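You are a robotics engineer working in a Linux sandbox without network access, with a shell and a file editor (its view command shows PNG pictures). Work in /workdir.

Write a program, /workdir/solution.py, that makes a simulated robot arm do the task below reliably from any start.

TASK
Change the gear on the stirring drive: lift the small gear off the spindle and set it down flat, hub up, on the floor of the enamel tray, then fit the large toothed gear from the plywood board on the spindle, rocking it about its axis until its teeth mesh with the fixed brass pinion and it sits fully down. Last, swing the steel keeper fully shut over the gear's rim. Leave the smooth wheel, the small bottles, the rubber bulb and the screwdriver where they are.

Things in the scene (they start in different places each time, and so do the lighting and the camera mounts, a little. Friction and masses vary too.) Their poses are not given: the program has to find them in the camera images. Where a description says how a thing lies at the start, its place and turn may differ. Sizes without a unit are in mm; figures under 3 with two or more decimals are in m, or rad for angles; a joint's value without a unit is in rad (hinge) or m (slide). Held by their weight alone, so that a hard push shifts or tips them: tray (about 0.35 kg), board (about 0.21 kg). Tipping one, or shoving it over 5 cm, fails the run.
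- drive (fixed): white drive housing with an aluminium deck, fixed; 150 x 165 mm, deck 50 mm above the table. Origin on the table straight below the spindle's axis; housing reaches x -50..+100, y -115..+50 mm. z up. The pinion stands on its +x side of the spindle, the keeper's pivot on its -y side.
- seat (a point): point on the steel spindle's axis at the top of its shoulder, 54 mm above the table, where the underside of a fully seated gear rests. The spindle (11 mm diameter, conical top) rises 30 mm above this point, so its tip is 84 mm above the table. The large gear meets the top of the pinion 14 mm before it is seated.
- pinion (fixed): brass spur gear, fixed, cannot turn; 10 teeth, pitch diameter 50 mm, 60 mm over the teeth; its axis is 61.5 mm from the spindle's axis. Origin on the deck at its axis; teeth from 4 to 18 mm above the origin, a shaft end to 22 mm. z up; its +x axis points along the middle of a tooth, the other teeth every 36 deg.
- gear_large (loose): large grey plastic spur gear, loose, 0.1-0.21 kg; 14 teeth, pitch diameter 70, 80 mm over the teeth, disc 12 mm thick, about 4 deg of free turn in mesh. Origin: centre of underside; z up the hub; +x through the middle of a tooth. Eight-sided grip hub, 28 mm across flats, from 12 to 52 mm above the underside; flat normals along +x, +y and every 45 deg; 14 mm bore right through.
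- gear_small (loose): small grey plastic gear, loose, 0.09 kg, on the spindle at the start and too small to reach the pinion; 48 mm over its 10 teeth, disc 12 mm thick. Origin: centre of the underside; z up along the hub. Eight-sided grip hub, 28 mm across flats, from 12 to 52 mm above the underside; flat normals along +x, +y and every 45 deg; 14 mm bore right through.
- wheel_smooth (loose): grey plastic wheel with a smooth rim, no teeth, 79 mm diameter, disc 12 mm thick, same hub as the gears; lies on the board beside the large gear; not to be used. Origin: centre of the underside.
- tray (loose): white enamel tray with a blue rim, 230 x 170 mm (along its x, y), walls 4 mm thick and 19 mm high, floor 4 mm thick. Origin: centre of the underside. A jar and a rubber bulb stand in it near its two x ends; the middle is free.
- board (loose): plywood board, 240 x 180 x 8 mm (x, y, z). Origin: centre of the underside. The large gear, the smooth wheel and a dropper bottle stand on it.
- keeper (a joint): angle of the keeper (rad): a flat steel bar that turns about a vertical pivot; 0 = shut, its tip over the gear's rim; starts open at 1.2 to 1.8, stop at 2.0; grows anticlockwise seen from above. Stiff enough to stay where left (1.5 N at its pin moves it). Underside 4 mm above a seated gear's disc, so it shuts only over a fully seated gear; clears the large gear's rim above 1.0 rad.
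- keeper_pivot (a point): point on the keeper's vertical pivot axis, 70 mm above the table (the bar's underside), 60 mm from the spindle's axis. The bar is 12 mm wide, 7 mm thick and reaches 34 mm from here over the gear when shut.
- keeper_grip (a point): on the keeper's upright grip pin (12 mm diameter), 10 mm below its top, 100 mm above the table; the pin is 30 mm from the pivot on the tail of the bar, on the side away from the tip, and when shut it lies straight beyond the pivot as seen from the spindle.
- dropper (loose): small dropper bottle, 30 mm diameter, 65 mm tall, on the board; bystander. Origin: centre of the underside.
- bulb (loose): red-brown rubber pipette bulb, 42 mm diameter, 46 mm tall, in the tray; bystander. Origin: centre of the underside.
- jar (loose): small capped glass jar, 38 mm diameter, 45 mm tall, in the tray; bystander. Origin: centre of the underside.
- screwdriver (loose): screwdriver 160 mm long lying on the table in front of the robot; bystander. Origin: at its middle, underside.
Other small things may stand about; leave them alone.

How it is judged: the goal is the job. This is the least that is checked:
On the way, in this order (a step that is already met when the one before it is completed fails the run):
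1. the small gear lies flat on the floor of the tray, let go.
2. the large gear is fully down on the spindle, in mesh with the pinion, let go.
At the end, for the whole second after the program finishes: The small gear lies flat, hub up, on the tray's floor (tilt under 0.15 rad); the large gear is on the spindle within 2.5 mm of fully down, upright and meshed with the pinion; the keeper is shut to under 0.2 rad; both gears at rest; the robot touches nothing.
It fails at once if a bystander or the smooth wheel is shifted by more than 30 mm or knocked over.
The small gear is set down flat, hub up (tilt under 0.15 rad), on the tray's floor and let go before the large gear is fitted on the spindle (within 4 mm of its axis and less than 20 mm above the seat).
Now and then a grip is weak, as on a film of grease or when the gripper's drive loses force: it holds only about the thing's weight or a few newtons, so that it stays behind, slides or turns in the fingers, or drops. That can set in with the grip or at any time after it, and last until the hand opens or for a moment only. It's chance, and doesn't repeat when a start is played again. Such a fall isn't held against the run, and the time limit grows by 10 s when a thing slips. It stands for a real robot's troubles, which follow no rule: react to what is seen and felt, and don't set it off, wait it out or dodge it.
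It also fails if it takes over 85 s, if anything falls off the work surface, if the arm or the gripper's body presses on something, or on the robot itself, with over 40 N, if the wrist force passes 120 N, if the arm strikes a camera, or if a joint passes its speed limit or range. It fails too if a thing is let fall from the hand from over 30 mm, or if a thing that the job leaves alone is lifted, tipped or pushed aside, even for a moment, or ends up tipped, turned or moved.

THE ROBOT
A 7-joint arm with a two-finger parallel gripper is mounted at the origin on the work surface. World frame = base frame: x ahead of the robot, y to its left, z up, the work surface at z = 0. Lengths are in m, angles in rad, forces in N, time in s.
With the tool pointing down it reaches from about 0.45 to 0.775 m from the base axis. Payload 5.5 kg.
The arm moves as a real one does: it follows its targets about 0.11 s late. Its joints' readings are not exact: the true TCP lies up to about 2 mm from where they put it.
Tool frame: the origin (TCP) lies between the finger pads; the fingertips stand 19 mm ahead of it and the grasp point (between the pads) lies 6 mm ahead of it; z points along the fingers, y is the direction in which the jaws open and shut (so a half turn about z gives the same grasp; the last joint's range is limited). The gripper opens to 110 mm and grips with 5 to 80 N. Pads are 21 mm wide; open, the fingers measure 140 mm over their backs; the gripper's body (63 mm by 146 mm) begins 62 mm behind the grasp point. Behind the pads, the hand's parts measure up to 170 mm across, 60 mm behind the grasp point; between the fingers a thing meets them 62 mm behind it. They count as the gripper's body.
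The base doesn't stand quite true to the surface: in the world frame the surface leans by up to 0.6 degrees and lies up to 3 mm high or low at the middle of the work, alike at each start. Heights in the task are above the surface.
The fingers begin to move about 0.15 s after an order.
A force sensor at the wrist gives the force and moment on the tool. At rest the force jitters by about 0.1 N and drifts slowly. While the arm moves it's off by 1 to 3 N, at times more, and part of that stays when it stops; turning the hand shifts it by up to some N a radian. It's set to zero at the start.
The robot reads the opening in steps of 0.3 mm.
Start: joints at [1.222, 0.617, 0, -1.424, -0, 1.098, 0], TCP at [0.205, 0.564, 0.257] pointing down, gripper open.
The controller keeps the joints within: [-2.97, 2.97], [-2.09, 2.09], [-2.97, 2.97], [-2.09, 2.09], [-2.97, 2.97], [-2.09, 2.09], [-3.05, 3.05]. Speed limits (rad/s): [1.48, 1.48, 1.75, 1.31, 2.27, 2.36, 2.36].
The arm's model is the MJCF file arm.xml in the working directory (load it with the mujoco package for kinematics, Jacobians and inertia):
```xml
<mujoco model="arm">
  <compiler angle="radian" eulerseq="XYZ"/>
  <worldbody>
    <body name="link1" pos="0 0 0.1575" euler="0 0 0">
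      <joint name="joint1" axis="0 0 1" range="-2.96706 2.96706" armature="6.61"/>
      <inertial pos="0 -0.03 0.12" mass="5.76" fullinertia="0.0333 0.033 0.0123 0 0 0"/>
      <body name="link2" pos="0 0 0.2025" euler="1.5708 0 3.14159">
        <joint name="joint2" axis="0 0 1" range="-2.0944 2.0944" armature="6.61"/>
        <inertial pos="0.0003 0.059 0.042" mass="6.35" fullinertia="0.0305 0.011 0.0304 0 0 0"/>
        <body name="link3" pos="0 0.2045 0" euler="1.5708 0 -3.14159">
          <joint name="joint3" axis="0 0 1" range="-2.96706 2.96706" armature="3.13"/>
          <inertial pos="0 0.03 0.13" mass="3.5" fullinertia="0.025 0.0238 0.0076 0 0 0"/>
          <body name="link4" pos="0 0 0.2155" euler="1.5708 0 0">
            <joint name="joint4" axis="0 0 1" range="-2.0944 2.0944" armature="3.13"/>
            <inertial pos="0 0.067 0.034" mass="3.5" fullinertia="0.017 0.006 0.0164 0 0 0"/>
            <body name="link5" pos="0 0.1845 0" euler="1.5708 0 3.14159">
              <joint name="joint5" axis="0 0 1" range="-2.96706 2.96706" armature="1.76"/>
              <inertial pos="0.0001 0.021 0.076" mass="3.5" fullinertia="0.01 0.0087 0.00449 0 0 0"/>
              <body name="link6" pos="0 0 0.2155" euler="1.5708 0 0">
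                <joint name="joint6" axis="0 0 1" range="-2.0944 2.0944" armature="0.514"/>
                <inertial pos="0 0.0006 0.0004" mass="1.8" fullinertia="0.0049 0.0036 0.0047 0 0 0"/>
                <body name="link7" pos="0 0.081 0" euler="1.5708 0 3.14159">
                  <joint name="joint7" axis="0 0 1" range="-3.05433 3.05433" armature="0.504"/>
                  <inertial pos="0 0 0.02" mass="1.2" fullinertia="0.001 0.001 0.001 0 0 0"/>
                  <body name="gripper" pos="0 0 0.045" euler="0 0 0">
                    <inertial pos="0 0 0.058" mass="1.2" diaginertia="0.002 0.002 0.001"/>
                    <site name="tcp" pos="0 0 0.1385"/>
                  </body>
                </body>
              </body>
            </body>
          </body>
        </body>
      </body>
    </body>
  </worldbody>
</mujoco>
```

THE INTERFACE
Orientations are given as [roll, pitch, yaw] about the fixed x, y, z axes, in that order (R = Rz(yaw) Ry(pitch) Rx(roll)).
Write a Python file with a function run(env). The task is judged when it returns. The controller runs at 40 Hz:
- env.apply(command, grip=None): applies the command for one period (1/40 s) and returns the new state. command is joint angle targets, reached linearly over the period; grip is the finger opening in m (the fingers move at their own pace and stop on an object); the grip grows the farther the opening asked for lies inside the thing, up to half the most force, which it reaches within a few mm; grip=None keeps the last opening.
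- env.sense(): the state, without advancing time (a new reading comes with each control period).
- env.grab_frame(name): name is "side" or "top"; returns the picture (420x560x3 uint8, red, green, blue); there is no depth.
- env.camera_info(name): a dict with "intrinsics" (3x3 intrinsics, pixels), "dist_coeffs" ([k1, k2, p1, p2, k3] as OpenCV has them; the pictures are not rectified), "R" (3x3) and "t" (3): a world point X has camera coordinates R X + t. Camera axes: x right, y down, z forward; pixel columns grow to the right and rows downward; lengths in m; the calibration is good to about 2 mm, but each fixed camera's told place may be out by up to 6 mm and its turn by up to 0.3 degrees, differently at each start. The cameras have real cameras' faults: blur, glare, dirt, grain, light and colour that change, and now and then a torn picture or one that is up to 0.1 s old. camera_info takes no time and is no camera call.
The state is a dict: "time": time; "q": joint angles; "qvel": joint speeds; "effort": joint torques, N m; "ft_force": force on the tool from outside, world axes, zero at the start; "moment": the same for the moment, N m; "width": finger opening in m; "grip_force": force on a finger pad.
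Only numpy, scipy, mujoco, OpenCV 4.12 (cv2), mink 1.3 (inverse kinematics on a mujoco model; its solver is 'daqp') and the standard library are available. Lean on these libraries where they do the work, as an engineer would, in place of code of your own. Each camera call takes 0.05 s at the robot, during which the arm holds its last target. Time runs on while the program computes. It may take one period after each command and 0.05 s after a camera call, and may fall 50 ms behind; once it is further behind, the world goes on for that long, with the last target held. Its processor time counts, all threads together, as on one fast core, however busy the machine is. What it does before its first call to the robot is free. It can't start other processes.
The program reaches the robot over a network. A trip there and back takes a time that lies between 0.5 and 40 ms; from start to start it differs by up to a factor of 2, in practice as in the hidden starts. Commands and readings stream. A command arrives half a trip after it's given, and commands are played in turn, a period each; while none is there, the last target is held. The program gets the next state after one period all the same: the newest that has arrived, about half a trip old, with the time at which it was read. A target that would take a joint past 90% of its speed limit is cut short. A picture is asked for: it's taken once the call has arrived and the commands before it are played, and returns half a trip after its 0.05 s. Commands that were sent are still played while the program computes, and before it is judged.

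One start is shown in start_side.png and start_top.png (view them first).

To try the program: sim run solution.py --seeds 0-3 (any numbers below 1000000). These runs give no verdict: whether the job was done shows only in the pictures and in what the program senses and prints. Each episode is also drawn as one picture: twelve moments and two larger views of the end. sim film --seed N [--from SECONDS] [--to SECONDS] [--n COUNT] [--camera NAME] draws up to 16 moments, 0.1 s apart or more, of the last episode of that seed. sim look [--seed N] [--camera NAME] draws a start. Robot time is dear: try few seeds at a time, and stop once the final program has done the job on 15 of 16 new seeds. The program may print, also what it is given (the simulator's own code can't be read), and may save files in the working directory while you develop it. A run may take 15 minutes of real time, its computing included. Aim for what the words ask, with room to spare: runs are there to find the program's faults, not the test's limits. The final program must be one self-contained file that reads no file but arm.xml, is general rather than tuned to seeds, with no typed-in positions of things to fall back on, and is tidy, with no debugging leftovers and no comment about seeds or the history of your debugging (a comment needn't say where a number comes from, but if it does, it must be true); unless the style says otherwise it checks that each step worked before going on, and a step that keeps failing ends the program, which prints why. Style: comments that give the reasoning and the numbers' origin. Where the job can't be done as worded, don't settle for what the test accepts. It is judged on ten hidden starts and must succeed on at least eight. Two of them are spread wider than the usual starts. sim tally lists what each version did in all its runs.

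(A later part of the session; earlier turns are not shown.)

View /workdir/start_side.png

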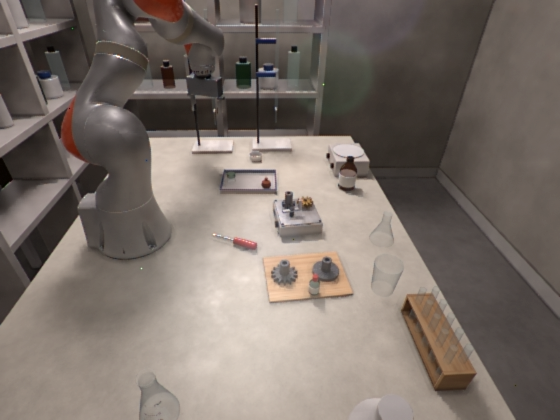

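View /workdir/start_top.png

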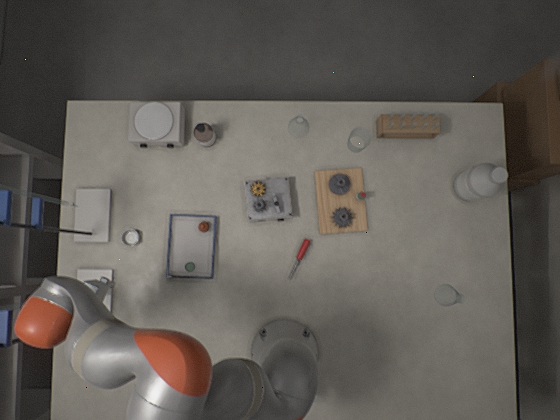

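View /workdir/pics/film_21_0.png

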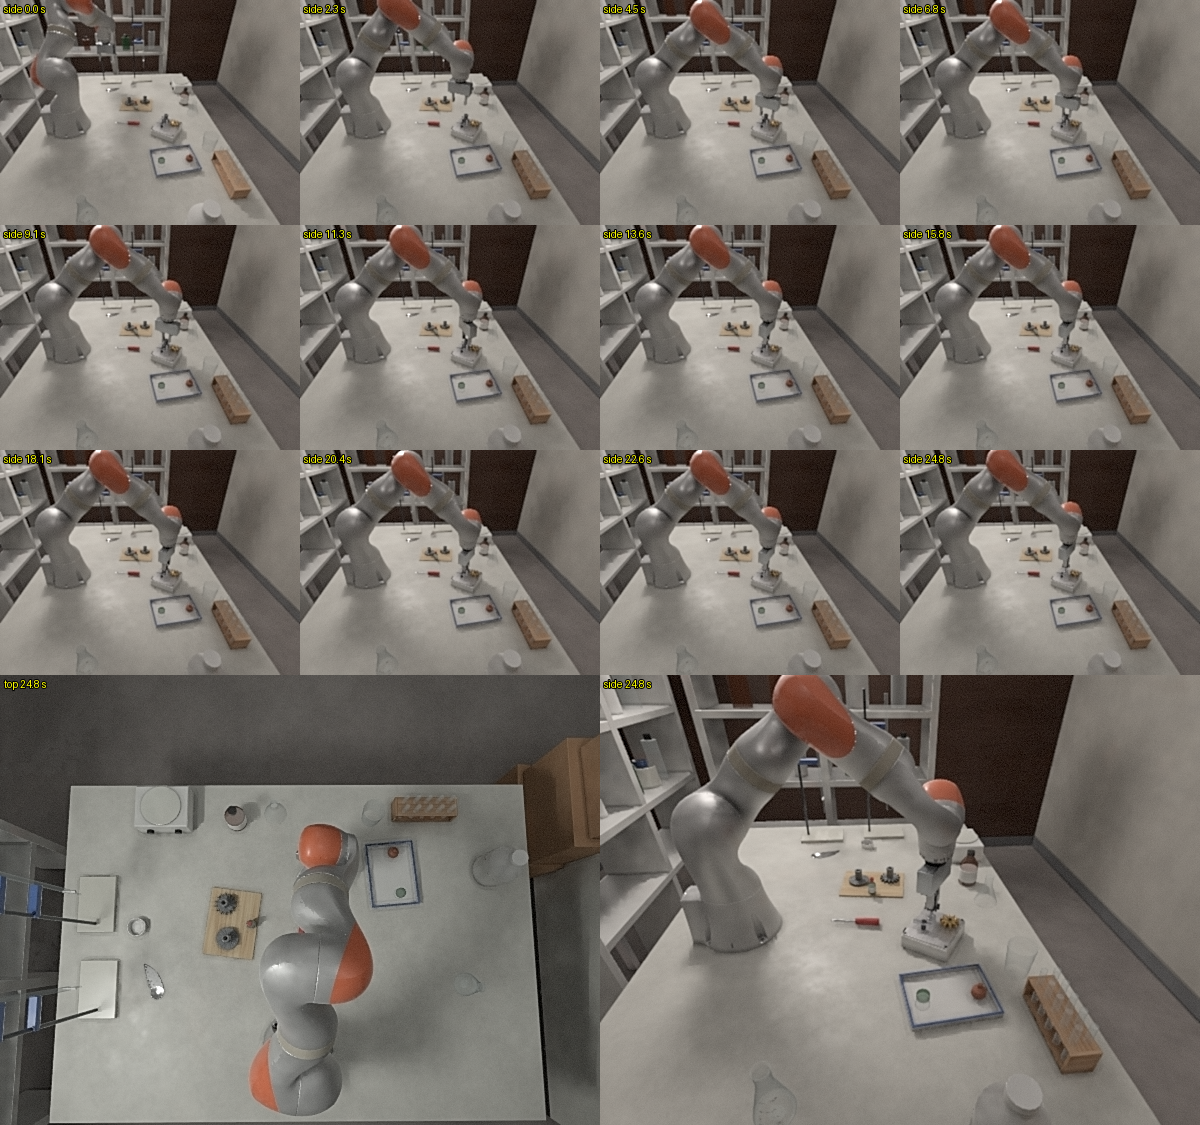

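```bash
cd /workdir; cat > head.py <<'E'
"""Change the gear on the stirring drive.

The top camera finds things, but at 3.5 mm a pixel and with a mount that may be a centimetre
out, while the gear's bore has only 1.5 mm of play. So all fine work is done by touch: the hand
feels where the spindle is through the small gear, which also calibrates the camera, and every
height is found by touching down. Lengths are in m, angles in rad, forces in N.
"""
import cv2
import mink
import mujoco
import numpy as np
from scipy.ndimage import map_coordinates
from scipy.optimize import minimize

# Sizes from the task. Heights are above the table, places in the drive's frame.
DECK_Z, SEAT_Z, SPINDLE_TOP, PINION_TOP, PIN_TOP = 0.050, 0.054, 0.084, 0.068, 0.110
PINION_XY, PIVOT_XY, PIN_ARM = np.array([0.0615, 0.0]), np.array([0.0, -0.060]), 0.030
BOARD_HALF, BOARD_Z = np.array([0.120, 0.090]), 0.008
TRAY_HALF, TRAY_Z, TRAY_RIM_Z = np.array([0.115, 0.085]), 0.004, 0.021
DISC, HUB_TOP, HUB_WIDTH, PIN_WIDTH = 0.012, 0.052, 0.028, 0.012
SMALL_RADIUS, LARGE_RADIUS, TOOTH_PITCH = 0.024, 0.040, 2 * np.pi / 14
# The deck's screws, measured in the top pictures: 10 mm in from the housing's corners.
SCREWS = np.array([[-0.040, 0.040], [0.090, 0.040], [-0.040, -0.105], [0.090, -0.105]])

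DT = 1 / 40
TIP_AHEAD = 0.019  # fingertips ahead of the TCP
JOINT_SPEEDS = np.array([1.48, 1.48, 1.75, 1.31, 2.27, 2.36, 2.36])
MODEL = mujoco.MjModel.from_xml_path("arm.xml")


class Failure(Exception):
    """A step did not work; the text says why."""


E
cat > body.py <<'E'
def hand_rotation(jaw, tilt):
    """Fingers down, jaws opening along the heading `jaw`, then tipped by `tilt` about that line."""
    y, down = np.r_[unit(jaw), 0], np.array([0, 0, -1.0])
    z = np.cos(tilt) * down + np.sin(tilt) * np.cross(y, down)
    return np.c_[np.cross(y, z), y, z]


def ease(u):
    """Minimum-jerk progress; its peak speed is 1.875 and its peak acceleration 5.77."""
    return u ** 3 * (10 - 15 * u + 6 * u * u)


def beyond(value, band):
    """The part of `value` that exceeds a dead band."""
    return value - np.clip(value, -band, band)


class Arm:
    """Cartesian control. `pos` is the target for the point between the fingertips."""

    def __init__(self, env):
        self.env, self.state, self.data = env, env.sense(), mujoco.MjData(MODEL)
        self.ik = mink.Configuration(MODEL, self.state["q"])
        self.limits = [mink.ConfigurationLimit(MODEL, min_distance_from_limits=0.015)]
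        self.reach = mink.FrameTask("tcp", "site", 1.0, 0.3, lm_damping=1e-3)
        # The spare joint (the third) is held near zero, which keeps the elbow up.
        self.elbow = mink.PostureTask(MODEL, [0, 0, 0.02, 0, 0, 0, 0])
        self.elbow.set_target(np.zeros(7))
        self.pos, self.jaw = self.measure()
        self.tilt, self.opening, self.holding = 0.0, 0.110, False
        self.tare(0)

    def measure(self):
        """Fingertip point and jaw heading from the joint readings."""
        self.data.qpos[:] = self.state["q"]
        mujoco.mj_kinematics(MODEL, self.data)
        R = self.data.site("tcp").xmat.reshape(3, 3)
        return self.data.site("tcp").xpos + TIP_AHEAD * R[:, 2], np.arctan2(R[1, 1], R[0, 1])

    def solve(self, pos, jaw, tilt, rounds):
        R = hand_rotation(jaw, tilt)
        self.reach.set_target(mink.SE3.from_rotation_and_translation(
            mink.SO3.from_matrix(R), pos - TIP_AHEAD * R[:, 2]))
        for _ in range(rounds):
            speed = mink.solve_ik(self.ik, [self.reach, self.elbow], DT, "daqp", 1e-8, limits=self.limits)
            self.ik.integrate_inplace(speed, DT)
        return self.ik.q

    def step(self):
        self.state = self.env.apply(self.solve(self.pos, self.jaw, self.tilt, 2), self.opening)
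        if self.holding and self.width < HUB_WIDTH - 0.006:
            self.holding = False
            raise Failure("the gear slipped out of the fingers")

    def wait(self, seconds):
        for _ in range(round(seconds / DT)):
            self.step()

    def tare(self, settle=0.15):
        """Zero the force sensor, whose offset changes with every large move."""
        self.wait(settle)
        readings = []
        for _ in range(4):
            self.step()
            readings.append(np.r_[self.state["ft_force"], self.state["moment"]])
        self.offset = np.mean(readings, axis=0)

    @property
    def force(self):
        return self.state["ft_force"] - self.offset[:3]

    @property
    def twist(self):
        return self.state["moment"][2] - self.offset[5]

    @property
    def width(self):
        return self.state["width"]

    def heading(self, jaw, xy, then=0.0):
        """`jaw` give or take half turns: least wrist motion, with room to turn by `then` after."""
        square = np.arctan2(xy[1], xy[0]) + np.pi / 2  # the heading with the last joint at zero
        now = self.jaw - np.arctan2(self.pos[1], self.pos[0]) - np.pi / 2
        turns = wrap(jaw - square, np.pi) + np.pi * np.array([-1, 0, 1])
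        turns = turns[(abs(turns) < 2.6) & (abs(turns + then) < 2.6)]
        return square + turns[np.argmin(abs(turns - now))]

    def follow(self, path, least_time):
        """Run through path(u) -> (pos, jaw, tilt), u from 0 to 1, inside the joints' speed limits."""
        start, knots = self.ik.q, [self.ik.q]
        for u in np.linspace(0.125, 1, 8):
            knots.append(self.solve(*path(u), 3))
        miss = np.linalg.norm(self.reach.compute_error(self.ik)[:3])
        self.ik.update(start)
        if miss > 0.004:
            raise Failure(f"the place {np.round(path(1)[0], 3)} is out of reach")
        rate = np.max(8 * abs(np.diff(knots, axis=0)) / JOINT_SPEEDS)
        count = int(np.ceil(max(least_time, 1.875 * rate / 0.8) / DT))
        before = self.force
        for i in range(1, count + 1):
            self.pos, self.jaw, self.tilt = path(ease(i / count))
            self.step()
            if np.linalg.norm(self.force - before) > 30 + np.linalg.norm(before):
                self.pos, self.jaw, self.tilt = path(ease(max(i - 8, 0) / count))
                raise Failure("the hand ran into something")

    def move(self, xy=None, z=None, jaw=None, tilt=None, accel=1.5):
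        """Move on an arc round the base, so as never to cut inside the arm's least reach."""
        def polar(xy, *rest):
            return np.array([np.hypot(*xy), np.arctan2(xy[1], xy[0]), *rest])

        xy, z = self.pos[:2] if xy is None else xy, self.pos[2] if z is None else z
        a = polar(self.pos[:2], self.pos[2], self.jaw, self.tilt)
        b = polar(xy, z, self.jaw if jaw is None else jaw, self.tilt if tilt is None else tilt)

        def path(u):
            radius, bearing, height, heading, tipped = a + u * (b - a)
            return np.r_[radius * unit(bearing), height], heading, tipped

        distance = np.linalg.norm(np.r_[xy, z] - self.pos)
        self.follow(path, max(0.15, np.sqrt(5.77 * distance / accel)))

    def open(self, width):
        self.holding, self.opening = False, width
        for _ in range(30):
            self.step()
            if abs(self.width - width) < 0.001:
                break

    def close(self, width):
        """Grip something `width` thick, slowly enough to push it into place. Is it there?"""
        while self.opening > width - 0.010:
            self.opening -= 0.05 * DT
            self.step()
        self.wait(0.2)
        return width - 0.002 < self.width < width + 0.004

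    def give_way(self):
        """Yield to a sideways force. The arm gives about 1 mm per 10 N and answers 0.15 s late,
        so 0.5 mm/s per N is as brisk as stays steady."""
        self.pos[:2] += np.clip(0.0005 * beyond(self.force[:2], 1.5), -0.008, 0.008) * DT

    def touch_down(self, lowest, speed=0.012, comply=False):
        """Lower the hand until something carries it. Returns that height; None if nothing does."""
        while self.pos[2] > lowest:
            self.pos[2] -= speed * DT
            if comply:
                self.give_way()
                self.jaw += np.clip(0.5 * beyond(self.twist, 0.06), -0.15, 0.15) * DT
            self.step()
            if self.force[2] > 5:
                self.pos[2] = self.measure()[0][2]  # take back the lead the target has on the arm
                self.wait(0.15)
                return self.pos[2]
        return None

    def feel_wall(self, direction, travel):
        """Creep sideways until stopped. Returns how far along `direction` the wall is, or None."""
        for _ in range(int(travel / (0.008 * DT))):
            self.pos[:2] += direction * 0.008 * DT
            self.step()
            if self.force[:2] @ direction < -5:
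                self.pos[:2] = self.measure()[0][:2]
                return self.pos[:2] @ direction
        return None

    def centre_in_play(self, direction):
        """Go to the middle of a held gear's play on the spindle. False if no spindle is in it."""
        start = self.pos[:2].copy()
        ahead = self.feel_wall(direction, 0.008)
        behind = None if ahead is None else self.feel_wall(-direction, 0.011)
        if behind is None:
            self.move(start)
            return False
        self.move(start + direction * ((ahead - behind) / 2 - start @ direction))
        return True


GRIP_GAP = 0.0015  # fingertips above the disc when a gear is gripped
TRAVEL_Z = 0.145


class Job:
    def __init__(self, env):
        self.env, self.arm = env, Arm(env)
        self.home = self.arm.pos.copy()
        self.first = self.look("top")
        self.look("side") #DBG
        self.board, self.tray = find_board(self.first), find_tray(self.first)
        self.drive, _ = find_drive(self.first)
        self.large, _, self.wheel = find_discs(self.first, self.board)

    def say(self, text):
        print(f"{self.arm.state['time']:5.1f} s  {text}")

    def look(self, camera):
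        return Picture([self.env.grab_frame(camera) for _ in range(5)], self.env.camera_info(camera))

    def go_over(self, xy, jaw, then=0.0):
        arm = self.arm
        if arm.pos[2] < TRAVEL_Z - 0.005:
            arm.move(z=TRAVEL_Z)
        arm.move(xy, TRAVEL_Z, arm.heading(jaw, xy, then))

    def feel_spindle(self):
        arm, yaw = self.arm, self.drive[2]
        arm.opening = 0.066
        self.go_over(self.drive[:2], yaw, np.pi / 2)
        arm.move(z=0.088)
        for turn in (0, np.pi / 2):
            arm.move(jaw=arm.jaw + turn)
            arm.tare()
            along = unit(arm.jaw)
            for _ in range(240):
                push = arm.force[:2] @ along
                arm.pos[:2] += along * np.clip(0.0008 * beyond(push, 0.5), -0.012, 0.012) * DT
                if abs(push) < 4:
                    arm.opening -= 0.028 * DT
                arm.step()
                if arm.opening < HUB_WIDTH - 0.008:
                    break
            arm.wait(0.15)
            if arm.width < HUB_WIDTH - 0.002 or not arm.centre_in_play(along):
                raise Failure("the small gear's hub is not where the camera saw it")
            self.say(f"w {arm.width:.4f}") #DBG
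            arm.open(0.034 if turn else 0.060)
        self.spindle = arm.pos[:2].copy()
        self.shift = self.spindle - self.drive[:2]
        arm.move(z=SEAT_Z + DISC + 0.008)
        arm.tare(0.1)
        self.seated = arm.touch_down(SEAT_Z + DISC - 0.008)
        if self.seated is None:
            raise Failure("the small gear's disc can't be felt")
        self.rise = self.seated - SEAT_Z - DISC
        self.say(f"shift {np.round(self.shift*1e3,1)} rise {self.rise*1e3:.1f}") #DBG

    def grip_hub(self):
        arm = self.arm
        arm.move(z=arm.pos[2] + GRIP_GAP)
        if not arm.close(HUB_WIDTH):
            raise Failure("the hub is not between the fingers")
        arm.holding = True
        self.say(f"gripped {arm.width:.4f} {arm.state['grip_force']:.1f}") #DBG

    def move_small(self):
        arm = self.arm
        self.grip_hub()
        self.go_over(self.tray[:2] + self.shift, self.tray[2] + np.pi / 2)
        arm.move(z=TRAY_Z + DISC + self.rise + 0.035)
        arm.tare()
        z = arm.touch_down(TRAY_Z + DISC + self.rise - 0.008, 0.02)
        self.say(f"tray {(z-TRAY_Z-DISC-GRIP_GAP-self.rise)*1e3:.1f}") #DBG
        arm.open(0.05)

    def pick_large(self):
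        arm, xy = self.arm, self.large + self.shift
        self.go_over(xy, np.arctan2(xy[1], xy[0]), np.pi / 2)
        arm.move(z=BOARD_Z + DISC + self.rise + 0.010)
        ok = arm.close(HUB_WIDTH)
        self.say(f"first {ok} {arm.width:.4f}") #DBG
        arm.open(0.044)
        arm.move(jaw=arm.jaw + np.pi / 2)
        arm.tare()
        z = arm.touch_down(BOARD_Z + DISC + self.rise - 0.010)
        self.say(f"board {(z-BOARD_Z-DISC-self.rise)*1e3:.1f}") #DBG
        self.grip_hub()

    def rock(self):
        arm, middle = self.arm, self.arm.jaw
        pressed = False
        for goal in middle + TOOTH_PITCH * np.array([0.3, -0.8, 0.8]):
            while abs(goal - arm.jaw) > 1e-6:
                if pressed:
                    arm.jaw += np.clip(goal - arm.jaw, -0.22 * DT, 0.22 * DT)
                arm.pos[2] -= np.clip(0.00015 * (8 - arm.force[2]), -0.002, 0.002) * DT
                arm.give_way()
                arm.step()
                if arm.force[2] > 5:
                    pressed = True
                elif pressed and arm.force[2] < 2.5 or abs(arm.twist) > 0.4:
                    arm.jaw += wrap(arm.measure()[1] - arm.jaw, np.pi)
                    return

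    def fit_large(self):
        arm = self.arm
        self.go_over(self.spindle, self.drive[2])
        arm.tare()
        arm.move(z=self.seated + 0.040)
        for _ in range(4):
            z = arm.touch_down(self.seated - 0.004, comply=True)
            self.say(f"fit {(z-self.seated-GRIP_GAP)*1e3:.1f} {np.round((arm.pos[:2]-self.spindle)*1e3,1)} {arm.jaw:.3f}") #DBG
            if z < self.seated + GRIP_GAP + 0.002:
                break
            self.rock()
        arm.open(0.036)
        z = arm.touch_down(self.seated - 0.004, 0.008)
        self.say(f"check {(z-self.seated)*1e3:.1f}") #DBG

    def shut_keeper(self):
        arm, yaw = self.arm, self.drive[2]
        pivot = self.spindle + rot(yaw) @ PIVOT_XY
        z = 0.092 + self.rise

        def pin(angle):
            return pivot + PIN_ARM * unit(yaw + angle - np.pi / 2)

        arm.move(z=0.125)
        arm.opening = 0.046
        arm.move(pin(1.5), jaw=arm.heading(yaw + 1.5, pivot, -1.7))
        arm.move(z=z)
        ok = arm.close(PIN_WIDTH)
        self.say(f"pin {ok} {arm.width:.4f}") #DBG
        arm.open(PIN_WIDTH + 0.002)
        jaw = arm.jaw - 1.5
        arm.follow(lambda u: (np.r_[pin(1.5 - 1.35 * u), z], jaw + 1.5 - 1.35 * u, 0.0), 1.5)
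        arm.tare()
        for angle in np.arange(0.15, -0.2, -0.25 * DT):
            arm.pos[:2], arm.jaw = pin(angle), jaw + angle
            arm.step()
            if arm.force[:2] @ unit(yaw + angle) > 5:
                break
        self.say(f"stop {angle:.3f} {np.round(arm.force,1)}") #DBG
        arm.open(0.03)
        arm.move(z=0.18)


def run(env):
    job = Job(env)
    try:
        job.feel_spindle()
        job.move_small()
        job.pick_large()
        job.fit_large()
        job.shut_keeper()
    except Failure as why:
        job.say(f"stopped: {why}")
        job.arm.move(z=0.2)
    job.arm.move(job.home[:2], job.home[2], job.arm.heading(1.2, job.home)) #DBG
    job.look("top"); job.look("side") #DBG
E
cat > build.sh <<'E'
{ cat head.py; sed -n '/#BEGIN/,/#END/p' percep.py | grep -v '^#BEGIN\|^#END'; echo; echo; cat body.py; } > full.py
grep -v '#DBG' full.py > solution.py
{ cat full.py rec.py; cat <<'F'
_run=run
def run(env):
    env=Rec(env)
    try: _run(env)
    finally: env.save()
F
} > dev.py
E
sed -i "/print(name,round/d; /print('drive'/d; /print('teeth/d" percep.py
sh build.sh; time sim run dev.py --seeds 0-2
```

```text
seed 0: ran (48.4 s, 0.47 s of it while the program computed)
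  peaks (forces smoothed over 0.04 s; joint_speed as a share of its limit): {'wrist_N': 30.95, 'joint_speed': 0.79}
  printed:
      7.0 s  w 0.0277
     12.0 s  w 0.0277
     13.8 s  shift [-4.6 -1.5] rise -1.5
     14.5 s  gripped 0.0277 39.9
     18.8 s  tray 2.3
     23.6 s  first True 0.0280
     27.0 s  board -2.1
     27.9 s  gripped 0.0280 40.0
     32.7 s  fit 13.4 [ 0. -0.] 2.558
     36.1 s  fit -0.0 [-0. -0.] 2.535
     36.7 s  check 0.9
     40.2 s  pin True 0.0114
     43.2 s  stop -0.100 [ 6.  -2.9 -3.1]
    log data/run_030648.pkl
seed 1: ran (20.21 s, 0.44 s of it while the program computed)
  peaks (forces smoothed over 0.04 s; joint_speed as a share of its limit): {'wrist_N': 19.54, 'joint_speed': 0.79}
  printed:
      7.1 s  w 0.0280
     12.9 s  w 0.0285
     14.8 s  shift [ 6.2 -7.3] rise -2.3
     15.4 s  gripped 0.0280 7.1
     15.9 s  stopped: the gear slipped out of the fingers
    log data/run_175480.pkl
seed 2: ran (48.04 s, 0.5 s of it while the program computed)
  peaks (forces smoothed over 0.04 s; joint_speed as a share of its limit): {'wrist_N': 48.25, 'joint_speed': 0.79}
  printed:
      7.4 s  w 0.0282
     12.1 s  w 0.0282
     13.9 s  shift [-6.   1.3] rise -1.2
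     14.6 s  gripped 0.0285 39.9
     19.0 s  tray 3.3
     24.0 s  first True 0.0290
     27.5 s  board -3.7
     28.4 s  gripped 0.0290 40.0
     33.5 s  fit 13.4 [ 0. -0.] 2.648
     35.6 s  fit 0.0 [ 0. -0.] 2.674
     36.3 s  check 0.5
     39.8 s  pin True 0.0114
     42.8 s  stop -0.094 [ 6.6 -1.8 -3.5]
    log data/run_142545.pkl
seed 0 drawn, picture: /workdir/pics/film_24_0.png
seed 1 drawn, picture: /workdir/pics/film_24_1.png
seed 2 drawn, picture: /workdir/pics/film_24_2.png
3 run

real	1m43.150s
user	0m0.036s
sys	0m0.013s
```

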